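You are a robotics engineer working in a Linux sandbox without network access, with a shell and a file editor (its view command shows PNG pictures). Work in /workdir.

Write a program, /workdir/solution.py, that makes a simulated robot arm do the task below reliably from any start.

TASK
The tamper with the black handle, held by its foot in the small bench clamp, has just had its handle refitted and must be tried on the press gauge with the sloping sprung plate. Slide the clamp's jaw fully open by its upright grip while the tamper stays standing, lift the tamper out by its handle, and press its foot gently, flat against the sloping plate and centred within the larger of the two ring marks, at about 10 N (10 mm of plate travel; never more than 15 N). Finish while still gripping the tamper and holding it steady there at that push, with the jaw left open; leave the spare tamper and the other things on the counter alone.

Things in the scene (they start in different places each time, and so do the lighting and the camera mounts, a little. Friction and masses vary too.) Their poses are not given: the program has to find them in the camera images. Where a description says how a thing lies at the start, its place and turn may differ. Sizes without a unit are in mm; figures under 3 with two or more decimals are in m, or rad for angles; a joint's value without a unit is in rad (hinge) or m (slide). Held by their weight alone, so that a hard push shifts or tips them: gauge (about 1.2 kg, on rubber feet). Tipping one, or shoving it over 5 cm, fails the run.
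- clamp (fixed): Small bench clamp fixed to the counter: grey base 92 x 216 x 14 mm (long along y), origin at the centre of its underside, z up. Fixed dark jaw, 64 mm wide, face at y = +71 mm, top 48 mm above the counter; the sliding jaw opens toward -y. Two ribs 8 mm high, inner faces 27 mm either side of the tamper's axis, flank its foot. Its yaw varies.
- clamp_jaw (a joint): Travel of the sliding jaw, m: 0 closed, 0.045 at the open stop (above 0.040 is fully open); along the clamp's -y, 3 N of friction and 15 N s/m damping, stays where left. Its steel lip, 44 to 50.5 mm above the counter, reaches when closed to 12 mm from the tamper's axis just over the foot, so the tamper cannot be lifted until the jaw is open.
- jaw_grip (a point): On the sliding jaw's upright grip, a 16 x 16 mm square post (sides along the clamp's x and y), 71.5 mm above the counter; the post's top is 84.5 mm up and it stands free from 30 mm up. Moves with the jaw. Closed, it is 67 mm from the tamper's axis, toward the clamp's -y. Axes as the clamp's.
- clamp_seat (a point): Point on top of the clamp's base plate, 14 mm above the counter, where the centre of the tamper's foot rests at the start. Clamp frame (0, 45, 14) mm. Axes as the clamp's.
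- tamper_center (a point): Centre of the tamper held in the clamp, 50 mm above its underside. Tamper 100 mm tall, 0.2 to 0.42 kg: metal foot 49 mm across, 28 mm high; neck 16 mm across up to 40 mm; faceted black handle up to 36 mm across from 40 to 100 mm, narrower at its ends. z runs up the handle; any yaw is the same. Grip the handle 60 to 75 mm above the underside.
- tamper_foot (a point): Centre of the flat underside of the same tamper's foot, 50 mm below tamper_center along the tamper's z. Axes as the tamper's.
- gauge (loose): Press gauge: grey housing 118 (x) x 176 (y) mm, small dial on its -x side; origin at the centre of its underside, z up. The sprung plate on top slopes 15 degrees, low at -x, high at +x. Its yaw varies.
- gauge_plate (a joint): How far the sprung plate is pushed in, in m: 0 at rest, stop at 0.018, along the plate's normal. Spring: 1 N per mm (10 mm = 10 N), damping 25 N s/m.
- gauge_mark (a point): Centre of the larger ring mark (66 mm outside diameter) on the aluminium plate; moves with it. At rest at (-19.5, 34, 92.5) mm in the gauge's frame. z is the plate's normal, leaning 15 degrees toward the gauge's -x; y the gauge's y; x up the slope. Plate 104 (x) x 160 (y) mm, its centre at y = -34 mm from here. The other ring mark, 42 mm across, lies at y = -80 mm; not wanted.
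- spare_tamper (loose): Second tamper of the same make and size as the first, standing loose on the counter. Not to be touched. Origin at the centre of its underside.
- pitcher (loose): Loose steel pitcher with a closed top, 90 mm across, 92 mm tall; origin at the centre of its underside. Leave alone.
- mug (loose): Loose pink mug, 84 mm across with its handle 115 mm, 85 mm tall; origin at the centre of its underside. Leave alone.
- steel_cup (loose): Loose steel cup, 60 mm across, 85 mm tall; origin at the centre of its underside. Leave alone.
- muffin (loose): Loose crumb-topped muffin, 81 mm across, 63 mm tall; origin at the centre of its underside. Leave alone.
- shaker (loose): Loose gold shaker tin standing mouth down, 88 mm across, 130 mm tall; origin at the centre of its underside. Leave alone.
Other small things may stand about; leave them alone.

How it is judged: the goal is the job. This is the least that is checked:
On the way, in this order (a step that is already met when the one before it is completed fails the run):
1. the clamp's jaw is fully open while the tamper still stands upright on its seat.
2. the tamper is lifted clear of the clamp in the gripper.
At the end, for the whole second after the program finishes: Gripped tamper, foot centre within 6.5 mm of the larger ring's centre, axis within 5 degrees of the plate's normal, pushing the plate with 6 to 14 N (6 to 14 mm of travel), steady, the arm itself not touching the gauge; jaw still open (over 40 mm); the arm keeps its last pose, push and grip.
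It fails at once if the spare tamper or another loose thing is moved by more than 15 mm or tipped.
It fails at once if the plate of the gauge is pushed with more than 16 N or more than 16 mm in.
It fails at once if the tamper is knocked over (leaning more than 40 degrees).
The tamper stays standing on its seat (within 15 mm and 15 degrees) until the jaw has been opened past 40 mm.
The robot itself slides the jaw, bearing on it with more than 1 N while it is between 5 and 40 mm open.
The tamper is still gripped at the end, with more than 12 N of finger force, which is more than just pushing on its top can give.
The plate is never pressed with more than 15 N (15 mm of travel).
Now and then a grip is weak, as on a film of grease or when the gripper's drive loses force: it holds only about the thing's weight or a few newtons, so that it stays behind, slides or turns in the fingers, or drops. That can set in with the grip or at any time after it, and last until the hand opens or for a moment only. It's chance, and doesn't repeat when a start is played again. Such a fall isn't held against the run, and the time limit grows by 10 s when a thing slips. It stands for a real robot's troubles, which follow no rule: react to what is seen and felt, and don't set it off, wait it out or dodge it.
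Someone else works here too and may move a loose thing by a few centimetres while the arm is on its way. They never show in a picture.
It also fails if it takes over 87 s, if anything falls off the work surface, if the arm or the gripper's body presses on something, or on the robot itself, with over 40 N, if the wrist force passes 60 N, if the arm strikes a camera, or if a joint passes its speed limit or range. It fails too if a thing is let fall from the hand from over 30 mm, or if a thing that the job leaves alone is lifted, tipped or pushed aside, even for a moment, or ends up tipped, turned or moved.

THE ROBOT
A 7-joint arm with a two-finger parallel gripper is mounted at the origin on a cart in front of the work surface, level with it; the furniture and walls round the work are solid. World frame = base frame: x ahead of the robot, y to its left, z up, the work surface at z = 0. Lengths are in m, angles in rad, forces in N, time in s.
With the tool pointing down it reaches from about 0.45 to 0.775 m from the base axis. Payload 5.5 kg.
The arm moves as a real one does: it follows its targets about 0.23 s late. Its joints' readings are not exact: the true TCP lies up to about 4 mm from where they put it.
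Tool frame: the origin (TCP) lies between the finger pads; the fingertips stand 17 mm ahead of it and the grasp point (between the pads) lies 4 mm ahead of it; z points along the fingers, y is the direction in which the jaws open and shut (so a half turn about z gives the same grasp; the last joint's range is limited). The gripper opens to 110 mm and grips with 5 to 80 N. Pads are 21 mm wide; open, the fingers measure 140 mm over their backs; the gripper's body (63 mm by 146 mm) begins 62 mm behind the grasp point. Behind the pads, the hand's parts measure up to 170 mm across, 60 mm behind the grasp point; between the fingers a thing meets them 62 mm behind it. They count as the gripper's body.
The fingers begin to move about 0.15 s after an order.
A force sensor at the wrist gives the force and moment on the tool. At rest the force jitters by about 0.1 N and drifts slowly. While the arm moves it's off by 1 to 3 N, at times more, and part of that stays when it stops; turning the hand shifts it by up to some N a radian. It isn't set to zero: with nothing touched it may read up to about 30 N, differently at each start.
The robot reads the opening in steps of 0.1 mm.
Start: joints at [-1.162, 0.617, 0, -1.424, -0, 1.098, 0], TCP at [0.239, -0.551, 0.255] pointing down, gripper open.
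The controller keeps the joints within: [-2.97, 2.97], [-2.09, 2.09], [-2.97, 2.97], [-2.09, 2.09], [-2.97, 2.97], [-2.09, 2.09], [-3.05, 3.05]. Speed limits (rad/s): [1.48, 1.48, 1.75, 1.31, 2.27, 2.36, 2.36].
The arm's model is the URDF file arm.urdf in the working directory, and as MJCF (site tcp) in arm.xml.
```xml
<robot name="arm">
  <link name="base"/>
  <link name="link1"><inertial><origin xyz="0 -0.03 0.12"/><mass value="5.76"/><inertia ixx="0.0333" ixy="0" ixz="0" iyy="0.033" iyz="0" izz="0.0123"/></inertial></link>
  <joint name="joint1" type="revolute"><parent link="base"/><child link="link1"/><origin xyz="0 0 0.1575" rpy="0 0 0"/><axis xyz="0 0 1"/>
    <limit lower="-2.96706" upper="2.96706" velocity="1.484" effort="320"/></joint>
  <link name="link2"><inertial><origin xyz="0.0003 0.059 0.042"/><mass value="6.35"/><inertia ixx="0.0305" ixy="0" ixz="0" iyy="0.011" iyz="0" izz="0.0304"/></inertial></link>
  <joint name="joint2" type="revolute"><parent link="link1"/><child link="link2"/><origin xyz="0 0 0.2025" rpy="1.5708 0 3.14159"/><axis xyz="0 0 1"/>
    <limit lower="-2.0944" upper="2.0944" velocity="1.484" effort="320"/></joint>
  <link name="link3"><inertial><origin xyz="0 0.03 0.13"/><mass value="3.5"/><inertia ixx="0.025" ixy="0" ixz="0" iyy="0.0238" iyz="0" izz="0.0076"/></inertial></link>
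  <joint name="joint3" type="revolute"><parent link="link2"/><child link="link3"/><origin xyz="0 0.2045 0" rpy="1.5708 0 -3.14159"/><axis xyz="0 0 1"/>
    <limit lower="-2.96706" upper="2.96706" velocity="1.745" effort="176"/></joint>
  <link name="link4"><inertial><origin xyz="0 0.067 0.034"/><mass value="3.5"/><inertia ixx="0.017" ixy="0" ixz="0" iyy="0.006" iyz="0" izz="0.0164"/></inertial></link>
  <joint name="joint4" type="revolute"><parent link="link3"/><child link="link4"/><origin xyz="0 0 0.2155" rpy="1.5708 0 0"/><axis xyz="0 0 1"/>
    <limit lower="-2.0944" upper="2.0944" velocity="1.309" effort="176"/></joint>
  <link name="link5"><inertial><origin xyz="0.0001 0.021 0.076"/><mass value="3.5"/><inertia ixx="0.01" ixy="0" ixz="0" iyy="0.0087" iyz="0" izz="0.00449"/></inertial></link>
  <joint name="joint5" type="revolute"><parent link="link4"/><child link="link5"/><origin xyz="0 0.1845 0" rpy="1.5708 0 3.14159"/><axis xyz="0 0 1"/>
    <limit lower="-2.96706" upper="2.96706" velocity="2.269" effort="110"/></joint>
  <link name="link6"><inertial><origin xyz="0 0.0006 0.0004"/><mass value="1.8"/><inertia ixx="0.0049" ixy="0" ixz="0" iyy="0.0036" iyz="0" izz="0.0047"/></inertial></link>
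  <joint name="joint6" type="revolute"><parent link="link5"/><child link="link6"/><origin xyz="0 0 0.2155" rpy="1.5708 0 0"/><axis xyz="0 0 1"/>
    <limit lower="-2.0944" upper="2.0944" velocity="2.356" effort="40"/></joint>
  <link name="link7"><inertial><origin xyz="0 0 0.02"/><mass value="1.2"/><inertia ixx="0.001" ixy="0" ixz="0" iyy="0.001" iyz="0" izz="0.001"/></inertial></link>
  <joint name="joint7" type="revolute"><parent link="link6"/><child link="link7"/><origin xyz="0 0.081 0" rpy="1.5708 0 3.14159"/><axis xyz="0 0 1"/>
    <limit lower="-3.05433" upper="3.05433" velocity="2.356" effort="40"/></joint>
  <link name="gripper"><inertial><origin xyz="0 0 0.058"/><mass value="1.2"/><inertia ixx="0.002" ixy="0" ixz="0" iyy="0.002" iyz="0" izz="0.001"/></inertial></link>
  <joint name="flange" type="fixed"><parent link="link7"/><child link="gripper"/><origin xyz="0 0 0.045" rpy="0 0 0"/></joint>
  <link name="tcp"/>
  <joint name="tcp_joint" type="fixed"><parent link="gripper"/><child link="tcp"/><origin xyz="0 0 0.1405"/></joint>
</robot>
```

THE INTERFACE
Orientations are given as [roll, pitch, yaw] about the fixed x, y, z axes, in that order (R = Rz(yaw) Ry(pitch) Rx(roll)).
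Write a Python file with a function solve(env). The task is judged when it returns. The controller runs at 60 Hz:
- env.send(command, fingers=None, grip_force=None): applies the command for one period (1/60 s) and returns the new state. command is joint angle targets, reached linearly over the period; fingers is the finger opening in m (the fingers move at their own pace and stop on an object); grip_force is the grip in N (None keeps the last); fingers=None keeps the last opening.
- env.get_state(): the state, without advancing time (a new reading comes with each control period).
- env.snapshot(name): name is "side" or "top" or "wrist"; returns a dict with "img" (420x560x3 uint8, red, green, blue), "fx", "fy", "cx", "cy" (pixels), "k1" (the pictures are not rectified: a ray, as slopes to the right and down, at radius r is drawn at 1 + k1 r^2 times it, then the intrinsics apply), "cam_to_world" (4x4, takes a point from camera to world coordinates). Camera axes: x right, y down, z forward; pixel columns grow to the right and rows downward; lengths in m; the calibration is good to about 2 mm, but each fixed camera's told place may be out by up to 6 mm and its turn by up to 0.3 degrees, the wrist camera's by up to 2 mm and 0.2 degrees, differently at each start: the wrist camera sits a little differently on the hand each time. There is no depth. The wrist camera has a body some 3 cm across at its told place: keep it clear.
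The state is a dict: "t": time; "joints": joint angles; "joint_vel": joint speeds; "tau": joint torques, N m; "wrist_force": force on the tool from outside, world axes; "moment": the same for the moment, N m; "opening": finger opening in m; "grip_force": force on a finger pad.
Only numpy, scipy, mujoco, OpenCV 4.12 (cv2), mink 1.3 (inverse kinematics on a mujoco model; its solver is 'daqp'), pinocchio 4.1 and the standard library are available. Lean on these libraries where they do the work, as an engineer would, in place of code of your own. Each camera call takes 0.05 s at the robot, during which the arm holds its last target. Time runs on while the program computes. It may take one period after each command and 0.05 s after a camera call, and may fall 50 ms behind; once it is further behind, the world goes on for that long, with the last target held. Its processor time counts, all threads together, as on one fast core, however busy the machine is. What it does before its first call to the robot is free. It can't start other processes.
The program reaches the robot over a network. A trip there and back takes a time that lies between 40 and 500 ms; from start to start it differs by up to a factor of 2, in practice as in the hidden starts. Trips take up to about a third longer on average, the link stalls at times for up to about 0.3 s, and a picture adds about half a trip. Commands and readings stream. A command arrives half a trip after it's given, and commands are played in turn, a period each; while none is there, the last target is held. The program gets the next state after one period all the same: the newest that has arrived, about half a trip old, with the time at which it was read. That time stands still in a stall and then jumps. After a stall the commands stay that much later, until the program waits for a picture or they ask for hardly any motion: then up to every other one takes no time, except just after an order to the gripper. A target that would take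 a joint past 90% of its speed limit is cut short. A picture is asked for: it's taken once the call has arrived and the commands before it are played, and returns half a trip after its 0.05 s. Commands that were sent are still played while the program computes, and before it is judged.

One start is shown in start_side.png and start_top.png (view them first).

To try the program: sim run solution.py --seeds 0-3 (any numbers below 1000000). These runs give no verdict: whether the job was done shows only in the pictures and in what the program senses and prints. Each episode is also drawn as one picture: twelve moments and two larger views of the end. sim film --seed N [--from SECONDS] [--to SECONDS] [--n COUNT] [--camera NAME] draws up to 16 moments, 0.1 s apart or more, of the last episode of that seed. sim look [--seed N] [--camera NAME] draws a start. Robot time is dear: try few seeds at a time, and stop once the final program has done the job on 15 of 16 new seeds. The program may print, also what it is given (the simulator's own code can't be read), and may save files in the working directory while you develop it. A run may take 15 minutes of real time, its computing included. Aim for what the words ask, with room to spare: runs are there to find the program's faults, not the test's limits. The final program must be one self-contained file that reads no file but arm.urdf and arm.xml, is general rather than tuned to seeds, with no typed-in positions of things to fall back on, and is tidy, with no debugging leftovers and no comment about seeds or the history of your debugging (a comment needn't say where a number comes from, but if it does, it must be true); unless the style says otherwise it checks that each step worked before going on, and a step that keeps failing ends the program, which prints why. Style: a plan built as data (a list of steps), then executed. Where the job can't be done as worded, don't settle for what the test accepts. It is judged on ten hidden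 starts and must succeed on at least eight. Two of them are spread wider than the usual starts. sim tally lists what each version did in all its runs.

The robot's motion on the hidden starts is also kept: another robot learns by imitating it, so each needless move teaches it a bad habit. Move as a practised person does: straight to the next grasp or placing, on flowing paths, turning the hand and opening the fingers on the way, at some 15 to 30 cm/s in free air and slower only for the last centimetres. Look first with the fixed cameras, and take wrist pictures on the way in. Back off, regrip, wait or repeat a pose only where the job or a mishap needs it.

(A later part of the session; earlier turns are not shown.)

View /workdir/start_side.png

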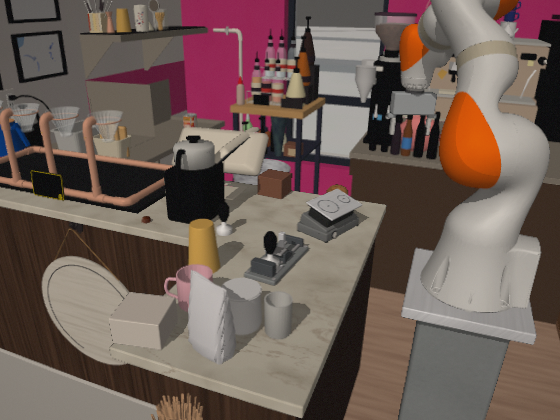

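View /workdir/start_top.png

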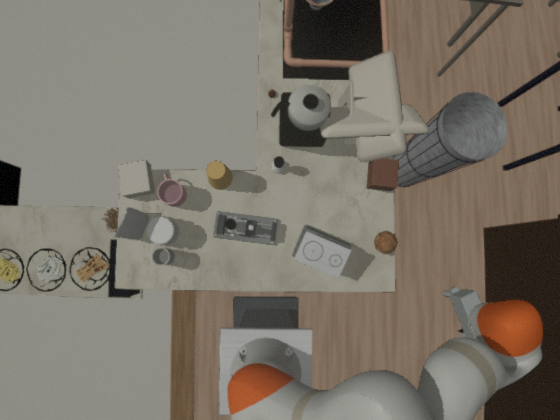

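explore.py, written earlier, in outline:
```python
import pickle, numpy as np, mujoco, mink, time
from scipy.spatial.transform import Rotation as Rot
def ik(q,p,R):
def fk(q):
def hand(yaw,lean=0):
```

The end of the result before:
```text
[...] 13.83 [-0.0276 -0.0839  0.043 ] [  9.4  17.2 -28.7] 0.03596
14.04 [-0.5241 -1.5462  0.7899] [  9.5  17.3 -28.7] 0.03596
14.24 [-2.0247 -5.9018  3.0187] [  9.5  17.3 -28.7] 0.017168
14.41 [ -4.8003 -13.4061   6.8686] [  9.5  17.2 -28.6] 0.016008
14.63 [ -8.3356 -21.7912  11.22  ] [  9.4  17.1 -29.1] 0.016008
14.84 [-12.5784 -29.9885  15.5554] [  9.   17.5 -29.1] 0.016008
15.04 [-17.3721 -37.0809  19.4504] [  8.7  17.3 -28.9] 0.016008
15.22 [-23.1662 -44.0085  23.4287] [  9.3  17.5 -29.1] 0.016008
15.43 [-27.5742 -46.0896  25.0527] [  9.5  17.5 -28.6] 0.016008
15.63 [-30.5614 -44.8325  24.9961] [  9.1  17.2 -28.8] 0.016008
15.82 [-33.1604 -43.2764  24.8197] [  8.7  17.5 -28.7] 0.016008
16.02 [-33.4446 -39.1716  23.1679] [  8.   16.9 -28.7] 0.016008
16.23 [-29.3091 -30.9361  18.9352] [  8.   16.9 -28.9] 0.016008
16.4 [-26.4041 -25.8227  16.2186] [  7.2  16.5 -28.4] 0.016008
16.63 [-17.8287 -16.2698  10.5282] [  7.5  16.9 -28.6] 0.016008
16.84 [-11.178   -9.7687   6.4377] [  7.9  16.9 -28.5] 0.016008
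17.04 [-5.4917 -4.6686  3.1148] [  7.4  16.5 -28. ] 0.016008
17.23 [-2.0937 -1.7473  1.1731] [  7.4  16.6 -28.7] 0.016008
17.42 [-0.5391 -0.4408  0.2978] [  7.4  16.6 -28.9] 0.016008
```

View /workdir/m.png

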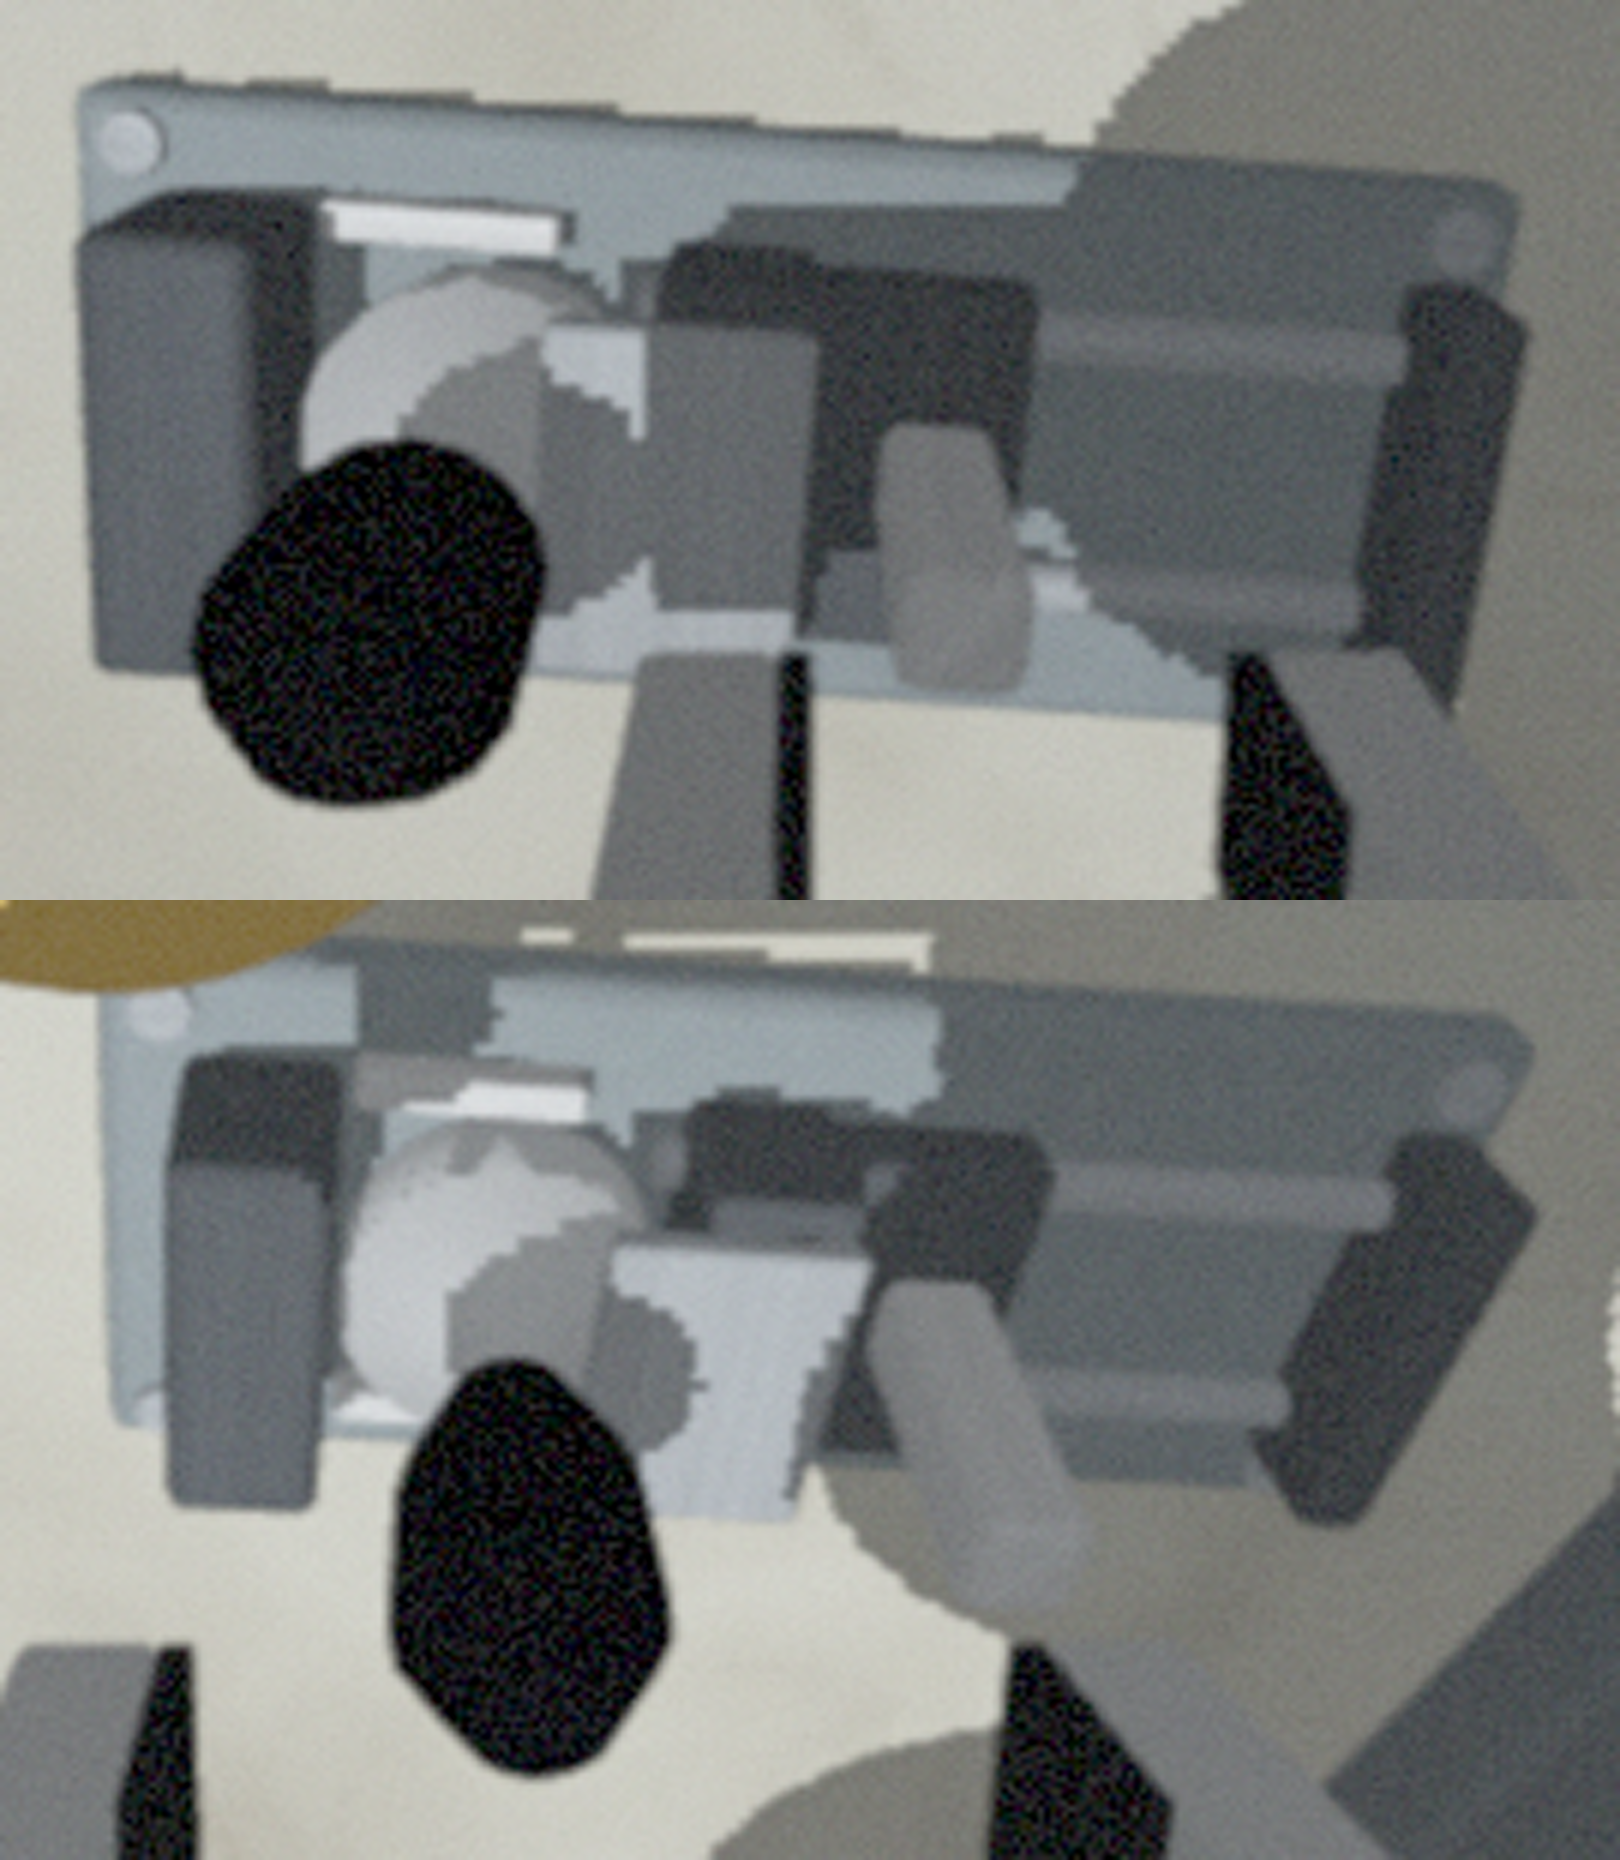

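```bash
cd /workdir; cat > vis.py <<'E'
import itertools
import cv2
import numpy as np
from scipy.optimize import least_squares
from scipy.spatial.transform import Rotation

MM = 1e-3
UP = np.array([0.0, 0.0, 1.0])
DARK, BRIGHT, EITHER = 1, -1, 0


def frame(position=(0, 0, 0), turn=(0, 0, 0)):
    """4x4 pose from a position and a rotation vector."""
    pose = np.eye(4)
    pose[:3, :3] = cv2.Rodrigues(np.asarray(turn, float))[0]
    pose[:3, 3] = position
    return pose


def place(pose, points):
    return points @ pose[:3, :3].T + pose[:3, 3]


def block(x, y, z, bevel=0.0):
    """Corner points of a bevelled box given by its extents in mm."""
    middle, half = np.mean([x, y, z], 1), np.ptp([x, y, z], 1) / 2
    signs = np.array(list(itertools.product((-1, 1), repeat=3)))
    return MM * np.vstack([middle + signs * (half - bevel * (1 - axis)) for axis in np.eye(3)])


def lathe(profile, count=24):
    """Points of a turned shape given as (height, radius) pairs in mm."""
    a = np.linspace(0, 2 * np.pi, count, endpoint=False)
    return MM * np.vstack([np.c_[r * np.cos(a), r * np.sin(a), np.full(count, z)] for z, r in profile])


class View:
    def __init__(self, shot, masks=()):
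        self.img = shot["img"]
        self.pose, self.k1 = shot["cam_to_world"], shot["k1"]
        self.focal = np.array([shot["fx"], shot["fy"]])
        self.centre = np.array([shot["cx"], shot["cy"]])
        grey = cv2.cvtColor(shot["img"], cv2.COLOR_RGB2GRAY).astype(np.float32)
        self.tone = np.log(cv2.GaussianBlur(grey, (0, 0), 0.6) + 25)
        self.hidden = np.ones(grey.shape, np.uint8)
        self.hidden[4:-4, 4:-4] = 0
        for points in masks:
            self.paint(self.hidden, points)

    def project(self, points):
        local = (points - self.pose[:3, 3]) @ self.pose[:3, :3]
        ray = local[..., :2] / np.maximum(local[..., 2:], 0.01)
        r2 = np.minimum((ray ** 2).sum(-1, keepdims=True), 2.0)
        return ray * (1 + self.k1 * r2) * self.focal + self.centre

    def paint(self, mask, points):
        hull = cv2.convexHull(np.round(self.project(points)).astype(np.int32))
        cv2.fillConvexPoly(mask, hull, 1)
        cv2.polylines(mask, [hull], True, 1, 4)

    def outline(self, parts, spacing=3.0):
        """Visible silhouette samples of convex parts listed front to back:
        part index, corner indices, blend between the corners, outward image normal."""
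        mask, rows = self.hidden.copy(), []
        for index, points in enumerate(parts):
            uv = self.project(points)
            hull = cv2.convexHull(uv.astype(np.float32), returnPoints=False).ravel()
            nxt = np.roll(hull, -1)
            side = uv[nxt] - uv[hull]
            length = np.linalg.norm(side, axis=1) + 1e-9
            ends = np.cumsum(length)
            s = np.arange(0, ends[-1], spacing)
            k = np.searchsorted(ends, s)
            blend = 1 - (ends[k] - s) / length[k]
            normal = side[k][:, ::-1] * [1, -1] / length[k, None]
            seen = sample(mask, (uv[hull[k]] + blend[:, None] * side[k])[None], 1)[0] == 0
            rows.append((hull[k][seen], nxt[k][seen], blend[seen, None], normal[seen]))
            self.paint(mask, points)
        return rows


def sample(image, uv, outside=0):
    return cv2.remap(image, uv.astype(np.float32), None, cv2.INTER_LINEAR, borderValue=outside)


def strongest(response, offsets):
    """Sub-pixel place and height of the peak in each row, near ones preferred."""
    k = np.argmax(response[:, 1:-1] * (1 - 0.5 * (offsets[1:-1] / offsets[-1]) ** 2), 1) + 1
    rows = np.arange(len(k))
    a, b, c = response[rows, k - 1], response[rows, k], response[rows, k + 1]
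    shift = np.clip(0.5 * (a - c) / np.minimum(a - 2 * b + c, -1e-6), -1, 1)
    return offsets[k] + shift * (offsets[1] - offsets[0]), b


def fit_parts(views, model, shades, guess, spread, reaches):
    """Fit model(x) -> convex parts to the edges in the views. Returns x and each part's share of matched outline."""
    x = guess = np.array(guess, float)
    for reach in reaches:
        offsets = np.arange(-reach, reach + 0.1, 0.5)
        parts = model(x)
        starts = np.cumsum([0] + [len(p) for p in parts])
        cloud = np.vstack(parts)
        matches = []
        for view in views:
            rows = view.outline(parts)
            owner = np.concatenate([np.full(len(r[0]), i) for i, r in enumerate(rows)])
            a, b, blend, normal = (np.concatenate(c) for c in zip(*rows))
            a, b = a + starts[owner], b + starts[owner]
            uv = view.project(cloud[a] * (1 - blend) + cloud[b] * blend)
            line = uv[:, None] + offsets[:, None] * normal[:, None]
            step = sample(view.tone, line + normal[:, None]) - sample(view.tone, line - normal[:, None])
            shade = np.array(shades)[owner, None]
            shift, strength = strongest(np.where(shade == EITHER, abs(step), step * shade), offsets)
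            weight = np.clip((strength - 0.04) / 0.15, 0, 1)
            matches.append((view, a, b, blend, normal, uv + shift[:, None] * normal, weight, owner))

        def misses(x):
            cloud = np.vstack(model(x))
            return np.concatenate([((v.project(cloud[a] * (1 - t) + cloud[b] * t) - uv) * n).sum(1)
                                   for v, a, b, t, n, uv, _, _ in matches])
        weight = np.concatenate([m[6] for m in matches])
        owner = np.concatenate([m[7] for m in matches])
        scale = reach / 4
        x = least_squares(lambda x: np.r_[misses(x) * weight, 0.5 * (x - guess) / spread], x, loss="cauchy",
                          f_scale=scale, x_scale=spread, max_nfev=8).x
    good = (abs(misses(x)) < 1.2) & (weight > 0.2)
    return x, np.bincount(owner, good, len(parts)) / np.maximum(np.bincount(owner, minlength=len(parts)), 1)
E
cat > calib.py <<'E'
import pickle; from vis import *; import explore as e
np.set_printoptions(precision=2,suppress=True,linewidth=150)
out,log=pickle.load(open('data/explore.pkl','rb'))
def hand(o):
    T=e.fk(o['state']['joints']); w=o['state']['opening']*500
    return [place(T,p) for p in (block((-12,12),(w-1,w+17),(-60,18)),block((-12,12),(-w-17,-w+1),(-60,18)),block((-33,33),(-85,85),(-85,-57)))]
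views=[View(o['wrist'],hand(o)) for o in out]
x0=np.array([540,31,0,-4, 9,48,13,57,16,75,18,90,14,98,8,5,  25,-8, 30,-35,20,30, 93, 35,-105,-95,40, 3]+[0]*12,float)
sp=np.array([20,20,3,5]+[3]*12+[5]*11+[1]+[1]*12,float)
def model(x):
    C=frame(x[:3]*MM,UP*np.radians(x[3])); h=x[4:16]; d=x[16:]
    return [place(C,p) for p in [lathe([(40,h[0]),h[1:3],h[3:5],h[5:7],h[7:9],h[9:11],(100,h[11])])+[0,.045,.014],
      block((-8,8),(-30,-14),(30,84.5),1.5), block((-d[0],d[0]),(d[1],33),(44,50.5),.5),
      block((-32,32),(71,d[6]),(14,48),1.5), block((-d[7],d[7]),d[8:10],(14,d[10]),1.5),
      block((-d[2],d[2]),d[3:5],(14,d[5]),1.5), block((-46,46),(-108,108),(0,14),d[11])]]
sh=[DARK,BRIGHT,EITHER,DARK,DARK,DARK,DARK]
xs,_=fit_parts(views[:4],lambda p:model(np.r_[p,x0[4:]]),sh,x0[:4],sp[:4],(14,8,4)); x0[:4]=xs; print(xs,_)
x,s=fit_parts(views,model,sh,x0,sp,(8,8,6,4,4,3,3,3)); print(x[:4],x[4:16],x[16:28],s,sep='\n')
for v in views: print(*fit_parts([v],lambda p:model(np.r_[p,x[4:]]),sh,x[:4],np.array([20,20,3,5.]),(6,3,3)))
def draw(v,parts,k=4):
    im=cv2.resize((255*(v.img[...,::-1]/255.)**.6).astype('u1'),None,fx=k,fy=k,interpolation=cv2.INTER_CUBIC); A=[]
    for p,(a,b,t,n) in zip(parts,v.outline(parts)):
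        for u in v.project(p[a]*(1-t)+p[b]*t): cv2.circle(im,tuple(np.round((u+.5)*k-.5).astype(int)),2,(0,0,255),-1); A.append(u*k)
    c=np.mean(A,0).astype(int); return cv2.getRectSubPix(im,(1000,800),tuple(map(float,c)))
ims=[draw(v,model(x)) for v in views[1:]]
cv2.imwrite('m.png',np.vstack([np.hstack(ims[:2]),np.hstack(ims[2:])]))
E
python calib.py | tail -n +9
```

View /workdir/m.png

```text
[ 0.11  0.93  0.   -1.16  0.04  1.43  0.1 ] 2.220446049250313e-16
[ 0.02  0.65 -0.   -1.69 -0.    0.8   1.59] 5.773159728050814e-15
[-0.37  0.37  0.   -1.83 -0.02  1.03 -0.18] 1.0685896612017132e-15
[528.67  31.83   0.6   -4.27] [0.42 0.49 0.44 0.72 0.21 0.38 0.89]
[528.27  31.28  -0.71  -4.32]
[  6.25  48.93  11.13  61.49  16.51  85.25  17.54  89.2   15.45 100.73   8.58   5.  ]
[  24.58   -3.23   27.51  -32.33   18.76   31.19   94.69   32.05 -105.38  -91.85   29.83    2.95]
[0.83 0.4  0.51 0.69 0.5  0.44 0.66]
[528.25  31.32  -1.28  -4.44] [1.   0.81 0.9  0.96 0.79 0.48 0.99]
[527.98  31.23  -0.95  -4.44] [1.   0.47 0.79 0.84 0.82 0.48 0.99]
[529.76  31.3    1.17  -4.73] [0.98 0.55 0.67 0.79 0.24 0.47 0.8 ]
[529.16  32.86  -0.14  -4.35] [0.73 0.57 0.66 0.   0.08 0.47 0.98]
[525.84  34.46   1.31  -4.38] [0.82 0.72 0.71 0.62 0.48 0.72 0.97]
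```

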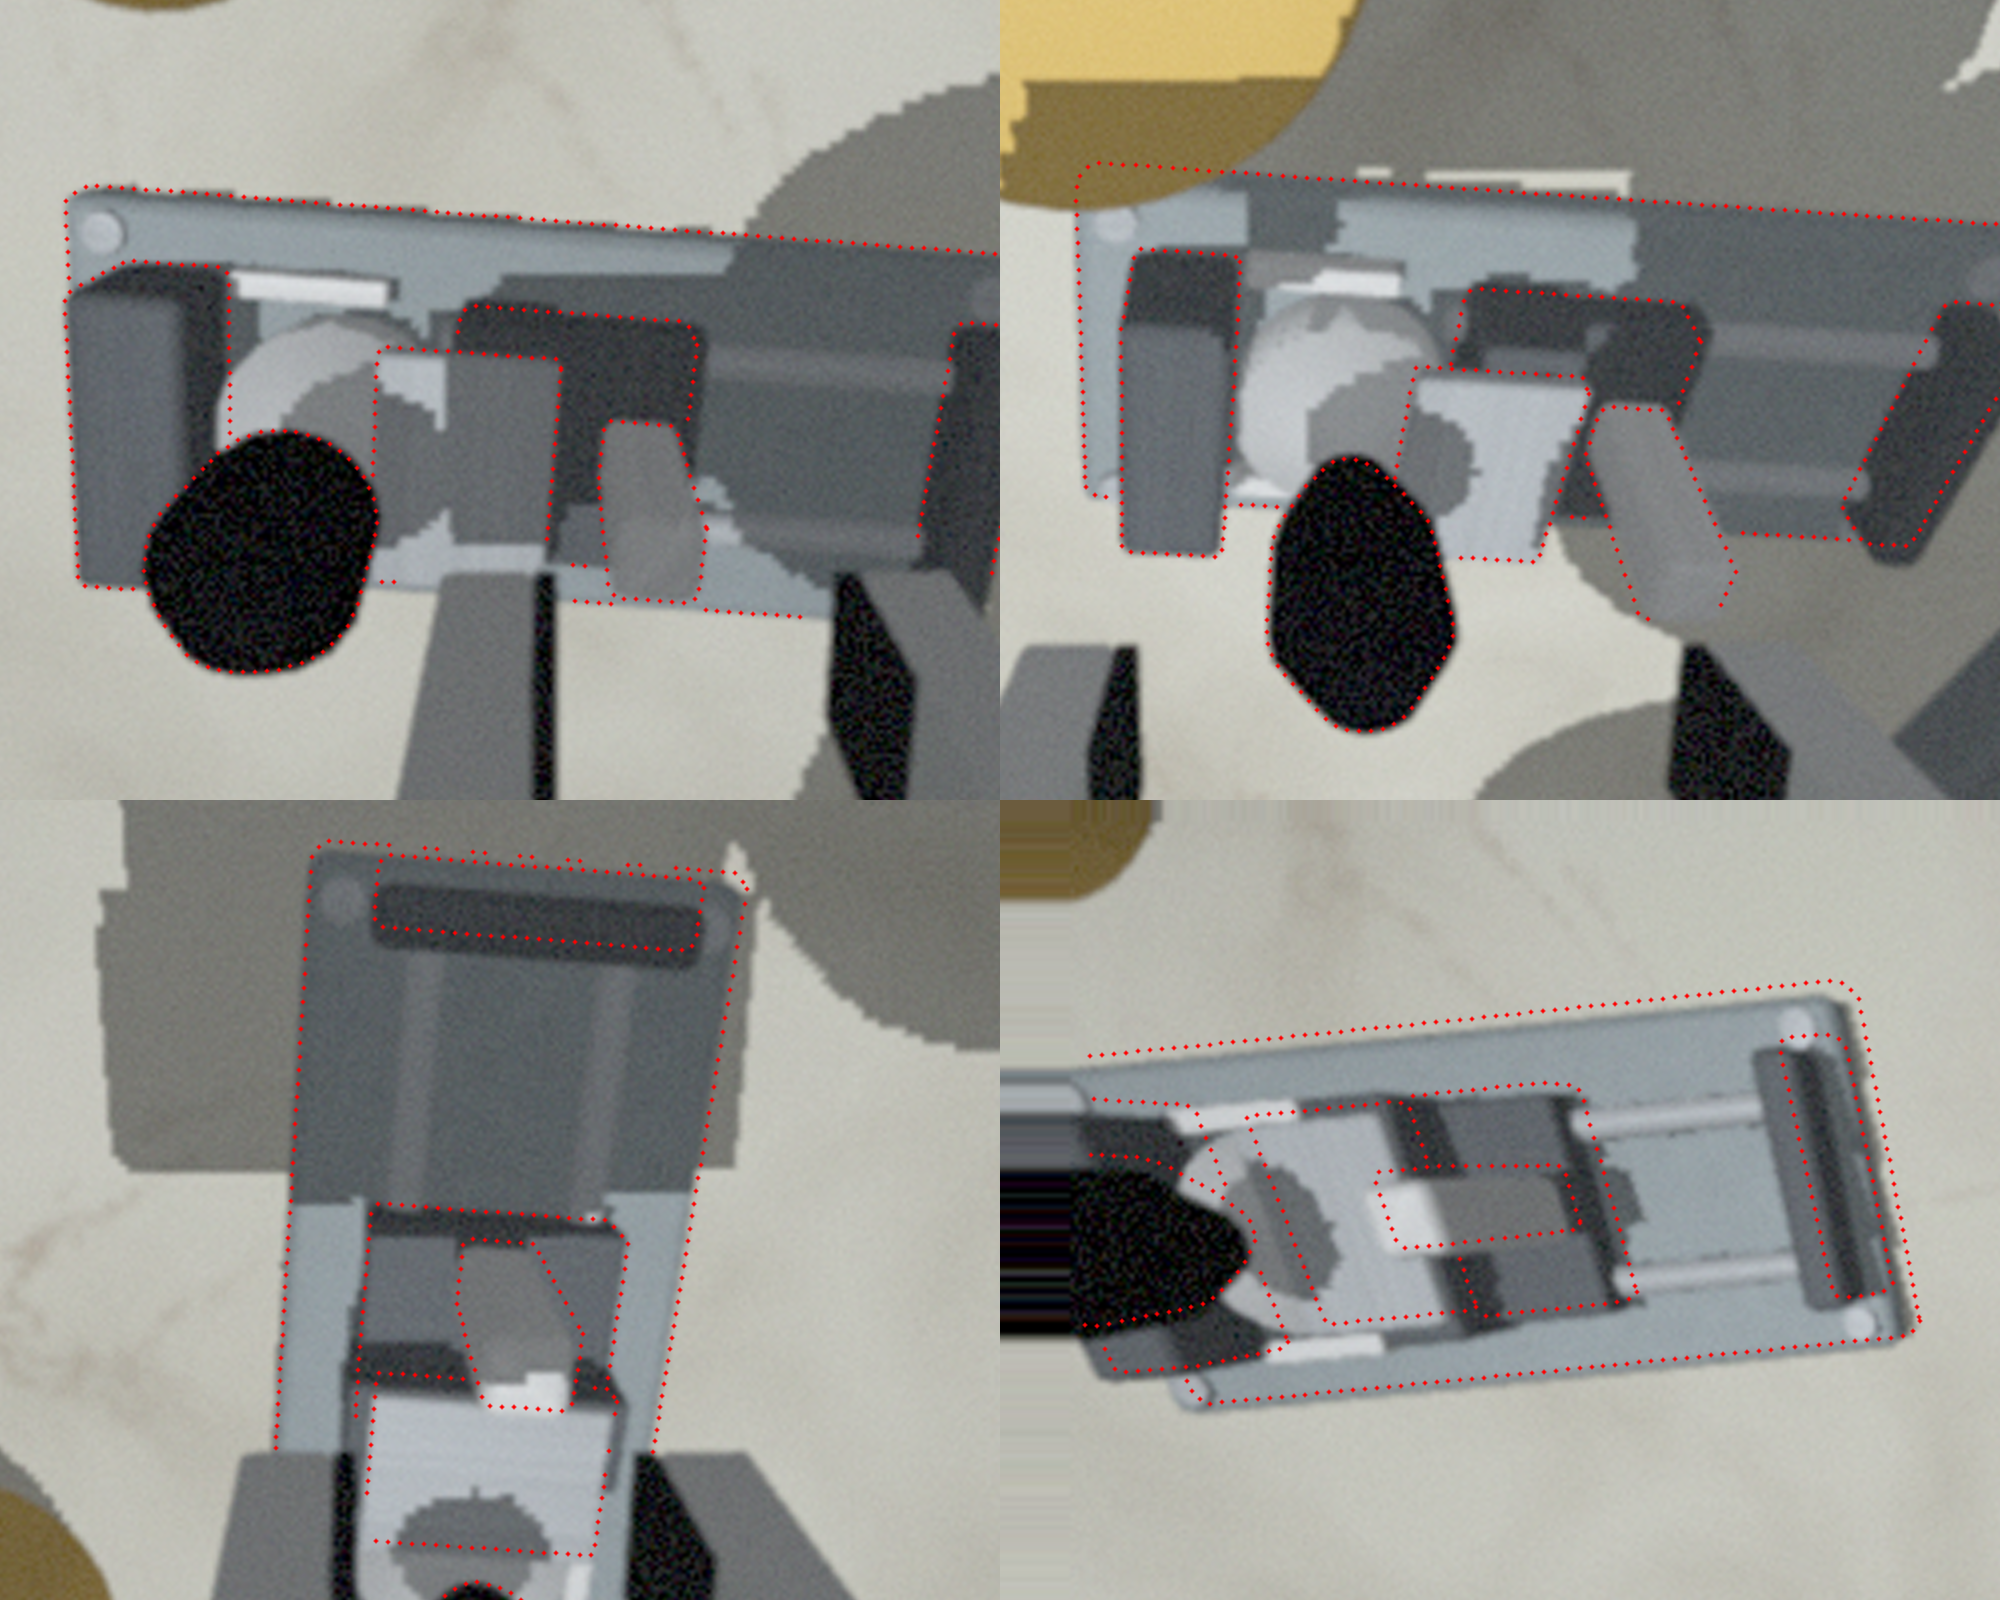

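```bash
cd /workdir; cat > vis2.py <<'E'
from vis import *

SLOPE = np.radians(15)
SEAT = MM * np.array([0, 45, 14])
POST = MM * np.array([0, -22, 71.5])
MARK_HEIGHT = 0.0925
HANDLE = lathe([(40, 7), (49, 11.2), (61, 16.5), (85, 17.6), (100, 8.8)])
FOOT = lathe([(0, 24.5), (14, 24.5), (28, 10)])
JAW_PARTS = [block((-8, 8), (-30, -14), (30, 84.5), 1.5), block((-25, 25), (-3, 33), (44, 50.5), 0.5),
             block((-28, 28), (-33, 19), (14, 31), 1.5)]
FIXED_PARTS = [block((-32, 32), (71, 94.5), (14, 48), 1.5), block((-32, 32), (-102, -90), (14, 35), 1.5),
               block((-46, 46), (-108, 108), (0, 14), 3)]
CLAMP_SHADES = [DARK, BRIGHT, EITHER, DARK, DARK, DARK, DARK]
SPAN = ((0.28, 0.82), (-0.50, 0.50))


def flat_pose(x):
    return frame(x[:3], UP * x[3])


def clamp_parts(x, travel=0.0):
    pose = flat_pose(x)
    return [place(pose, p) for p in [HANDLE + SEAT] + [p - [0, travel, 0] for p in JAW_PARTS] + FIXED_PARTS]


def chart(view, image, span, height, cell):
    """The image redrawn on a level plane, and the world point of each cell."""
    x, y = np.meshgrid(*(np.arange(lo, hi, cell) for lo, hi in span), indexing="ij")
    points = np.dstack([x, y, np.full_like(x, height)])
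    return sample(image, view.project(points), float(np.median(image))), points


def peaks(score, points, count):
    rows, cols = np.nonzero(score >= cv2.dilate(score, np.ones((9, 9))))
    best = np.argsort(-score[rows, cols])[:count]
    return points[rows[best], cols[best]]


def dark_spots(view, height, count):
    """Places where something like the black handle shows at the given height."""
    tone, points = chart(view, view.tone, SPAN, height, 0.003)
    return peaks(cv2.GaussianBlur(tone, (0, 0), 9) - cv2.GaussianBlur(tone, (0, 0), 3), points, count)


def spun(points, yaws):
    """The points turned about z by each of the yaws."""
    return np.einsum("yij,pj->ypi", Rotation.from_euler("z", yaws).as_matrix(), points)


def find_clamp(view):
    """Search the overhead picture for the base's outline round a black handle."""
    along, across = np.linspace(-0.1, 0.1, 20), np.linspace(-0.04, 0.04, 9)
    def rim(grow):
        return np.array([(s * (0.046 + grow), y, 0.012) for s in (-1, 1) for y in along] +
                        [(x, s * (0.108 + grow), 0.012) for s in (-1, 1) for x in across]) - SEAT * [1, 1, 0]
    yaws = np.radians(np.arange(-180, 180, 3))
    inner, outer = spun(rim(-0.006), yaws), spun(rim(0.006), yaws)
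    trials = []
    for spot in dark_spots(view, 0.095, 12) * [1, 1, 0]:
        contrast = sample(view.tone, view.project(spot + outer)) - sample(view.tone, view.project(spot + inner))
        score = np.clip(contrast, -0.2, 0.2).mean(1)
        yaw = yaws[score.argmax()]
        trials.append((score.max(), [*(spot - spun([SEAT * [1, 1, 0]], [yaw])[0, 0]), yaw]))
    guess = max(trials, key=lambda t: t[0])[1]
    return fit_parts([view], clamp_parts, CLAMP_SHADES, guess, np.array([0.01, 0.01, 1e-4, 0.1]), (3, 2)) + (sorted(t[0] for t in trials)[-2:],)


def plate_pose(x):
    """Pose of the larger ring from (x, y, z, yaw)."""
    return flat_pose(x) @ frame(turn=(0, -SLOPE, 0))


LARGE, SMALL = lathe([(0, 32.2)], 60), lathe([(0, 20.2)], 40)
RADIAL = np.vstack([LARGE / 0.0322, SMALL / 0.0202])
RINGS = np.vstack([LARGE, SMALL - [0, 0.080, 0]])


def find_gauge(view, span, yaws, reach):
    """Search for the two ring marks and fit the larger one's (x, y, z, yaw). Also returns the share of each ring found."""
    size = 2 * reach + 1
    lines = cv2.morphologyEx(view.tone, cv2.MORPH_BLACKHAT, cv2.getStructuringElement(cv2.MORPH_ELLIPSE, (size, size)))
    lines[view.hidden > 0] = 0
    clipped = np.minimum(lines, 0.15)
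    cell = 0.002
    flat, points = chart(view, clipped, span, MARK_HEIGHT, cell)
    middle = points.mean((0, 1))
    rays = place(plate_pose([*middle, np.mean(yaws)]), LARGE) - view.pose[:3, 3]
    seen = view.pose[:3, 3] + rays * (MARK_HEIGHT - view.pose[2, 3]) / rays[:, 2:] - middle
    stamp = np.zeros((51, 51), np.float32)
    cv2.polylines(stamp, [np.round(16 * (seen[:, 1::-1] / cell + 25)).astype(np.int32)], True, 1, 1, cv2.LINE_8, 4)
    stamp = cv2.GaussianBlur(stamp, (0, 0), 0.7) - cv2.GaussianBlur(stamp, (0, 0), 2.5)
    shapes = spun(place(plate_pose(np.zeros(4)), RINGS), yaws)
    beside = spun(place(plate_pose(np.zeros(4)), 0.007 * RADIAL) , yaws)
    trials = []
    for spot in peaks(cv2.filter2D(flat, -1, stamp), points, 6):
        on, out, within = (sample(clipped, view.project(spot + shapes + k * beside)) for k in (0, 1, -1))
        score = (on - (out + within) / 2).mean(1)
        trials.append((score.max(), [*spot, yaws[score.argmax()]]))
    return fit_rings(view, max(trials, key=lambda t: t[0])[1], reach)


def fit_rings(view, guess, reach, give=0.003):
    x = guess = np.array(guess)
    spread = np.array([0.01, 0.01, give, 0.1])
    for window in (2 * reach, reach, 2):
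        offsets = np.arange(-window, window + 0.1, 0.5)
        uv = view.project(place(plate_pose(x), RINGS))
        normal = view.project(place(plate_pose(x), RINGS + MM * RADIAL)) - uv
        normal /= np.linalg.norm(normal, axis=1, keepdims=True)
        line = uv[:, None] + offsets[:, None] * normal[:, None]
        side = reach * normal[:, None]
        dip = np.minimum(sample(view.tone, line + side), sample(view.tone, line - side)) - sample(view.tone, line)
        shift, strength = strongest(dip, offsets)
        visible = sample(view.hidden, uv[None], 1)[0] == 0
        weight = np.clip((strength - 0.02) / 0.08, 0, 1) * visible

        def misses(x):
            return ((view.project(place(plate_pose(x), RINGS)) - uv) * normal).sum(1) - shift
        x = least_squares(lambda x: np.r_[misses(x) * weight, 0.5 * (x - guess) / spread], x, loss="cauchy",
                          f_scale=window / 4, x_scale=spread, max_nfev=8).x
    good = (abs(misses(x)) < 1) & (weight > 0.2)
    return x, np.array([good[:len(LARGE)].mean(), good[len(LARGE):].mean()])
E
cat > t.py <<'E'
import pickle,time; from vis2 import *
np.set_printoptions(precision=3,suppress=True,linewidth=170)
ims=[]
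for i in range(16):
    d=pickle.load(open(f'data/s{i}.pkl','rb')); t=time.process_time(); v=View(d['top'])
    c,s,sc=find_clamp(v); t1=time.process_time()
    g,gs=find_gauge(v,SPAN,np.radians(np.arange(-180,180,3)),2)
    print(i,c,s,np.array(sc),g,gs,round(t1-t,2),round(time.process_time()-t1,2))
    im=cv2.resize(v.img[...,::-1],None,fx=2,fy=2,interpolation=cv2.INTER_CUBIC)
    for u in v.project(np.vstack([place(plate_pose(g),RINGS[::4]),clamp_parts(c)[-1],clamp_parts(c)[1]])): cv2.circle(im,tuple(np.round(u*2+.5).astype(int)),1,(0,0,255),-1)
    ims.append(im[300:600,330:790])
cv2.imwrite('m.png',np.vstack([np.hstack(ims[i:i+4]) for i in range(0,16,4)]))
E
OMP_NUM_THREADS=1 python t.py
```

View /workdir/m.png

```text
0 [ 0.537  0.033  0.    -0.091] [1.    0.857 1.    1.    1.    0.8   1.   ] [0.099 0.19 ] [ 0.391 -0.167  0.084 -0.303] [1. 1.] 0.13 0.24
1 [ 0.416 -0.217  0.    -0.035] [1.    0.625 0.909 1.    0.889 1.    1.   ] [0.116 0.199] [ 0.482  0.186  0.08  -0.11 ] [1. 1.] 0.11 0.25
2 [ 0.44  -0.105  0.     0.261] [1.    1.    1.    1.    0.882 0.6   0.98 ] [0.094 0.194] [0.455 0.181 0.092 0.016] [1. 1.] 0.16 0.29
3 [ 0.562 -0.123  0.     0.137] [1.    0.625 0.917 1.    1.    1.    1.   ] [0.091 0.189] [0.458 0.178 0.089 0.229] [1. 1.] 0.12 0.26
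4 [ 0.443 -0.225  0.    -0.251] [1.    0.625 0.909 1.    1.    1.    1.   ] [0.097 0.166] [ 0.47   0.168  0.082 -0.232] [1. 1.] 0.13 0.26
5 [ 0.519  0.093  0.    -0.213] [1.    1.    1.    1.    1.    0.867 1.   ] [0.104 0.193] [ 0.4   -0.193  0.077  0.005] [1. 1.] 0.11 0.3
6 [ 0.584 -0.017  0.    -0.096] [1.    0.75  1.    1.    1.    0.933 0.96 ] [0.114 0.164] [ 0.408 -0.207  0.09  -0.136] [1. 1.] 0.13 0.25
7 [0.551 0.099 0.    0.014] [0.917 0.625 0.923 1.    1.    1.    1.   ] [0.101 0.198] [ 0.611 -0.14   0.086 -0.323] [1. 1.] 0.14 0.31
8 [0.435 0.129 0.    0.23 ] [0.917 0.857 1.    1.    1.    0.733 1.   ] [0.1   0.188] [ 0.463 -0.206  0.089 -0.103] [1. 1.] 0.16 0.28
9 [ 0.47  -0.123  0.     0.049] [0.917 0.625 1.    1.    0.941 1.    1.   ] [0.105 0.196] [0.41  0.15  0.09  0.122] [1. 1.] 0.14 0.3
10 [ 0.525  0.071  0.    -0.283] [1.    1.    1.    1.    0.929 0.867 1.   ] [0.103 0.19 ] [ 0.428 -0.18   0.092  0.269] [1. 1.] 0.15 0.25
11 [ 0.483  0.061  0.    -0.372] [1.    1.    1.    0.75  1.    0.533 0.889] [0.087 0.163] [ 0.485 -0.161  0.081 -0.298] [1. 1.] 0.15 0.3
12 [ 0.469  0.07   0.    -0.246] [1.    1.    1.    1.    1.    1.    0.979] [0.1  0.16] [ 0.417 -0.156  0.082 -0.249] [1. 1.] 0.16 0.34
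13 [0.439 0.125 0.    0.178] [1.    0.714 1.    1.    1.    1.    1.   ] [0.107 0.173] [ 0.436 -0.094  0.092  0.195] [1. 1.] 0.15 0.22
14 [ 0.539 -0.263  0.     0.294] [1.    0.556 1.    1.    0.889 1.    1.   ] [0.098 0.196] [0.429 0.026 0.087 0.178] [1. 1.] 0.12 0.27
15 [ 0.472 -0.123  0.     0.322] [1.    0.75  1.    1.    0.889 1.    1.   ] [0.088 0.176] [ 0.453  0.168  0.092 -0.381] [1. 1.] 0.13 0.23
```

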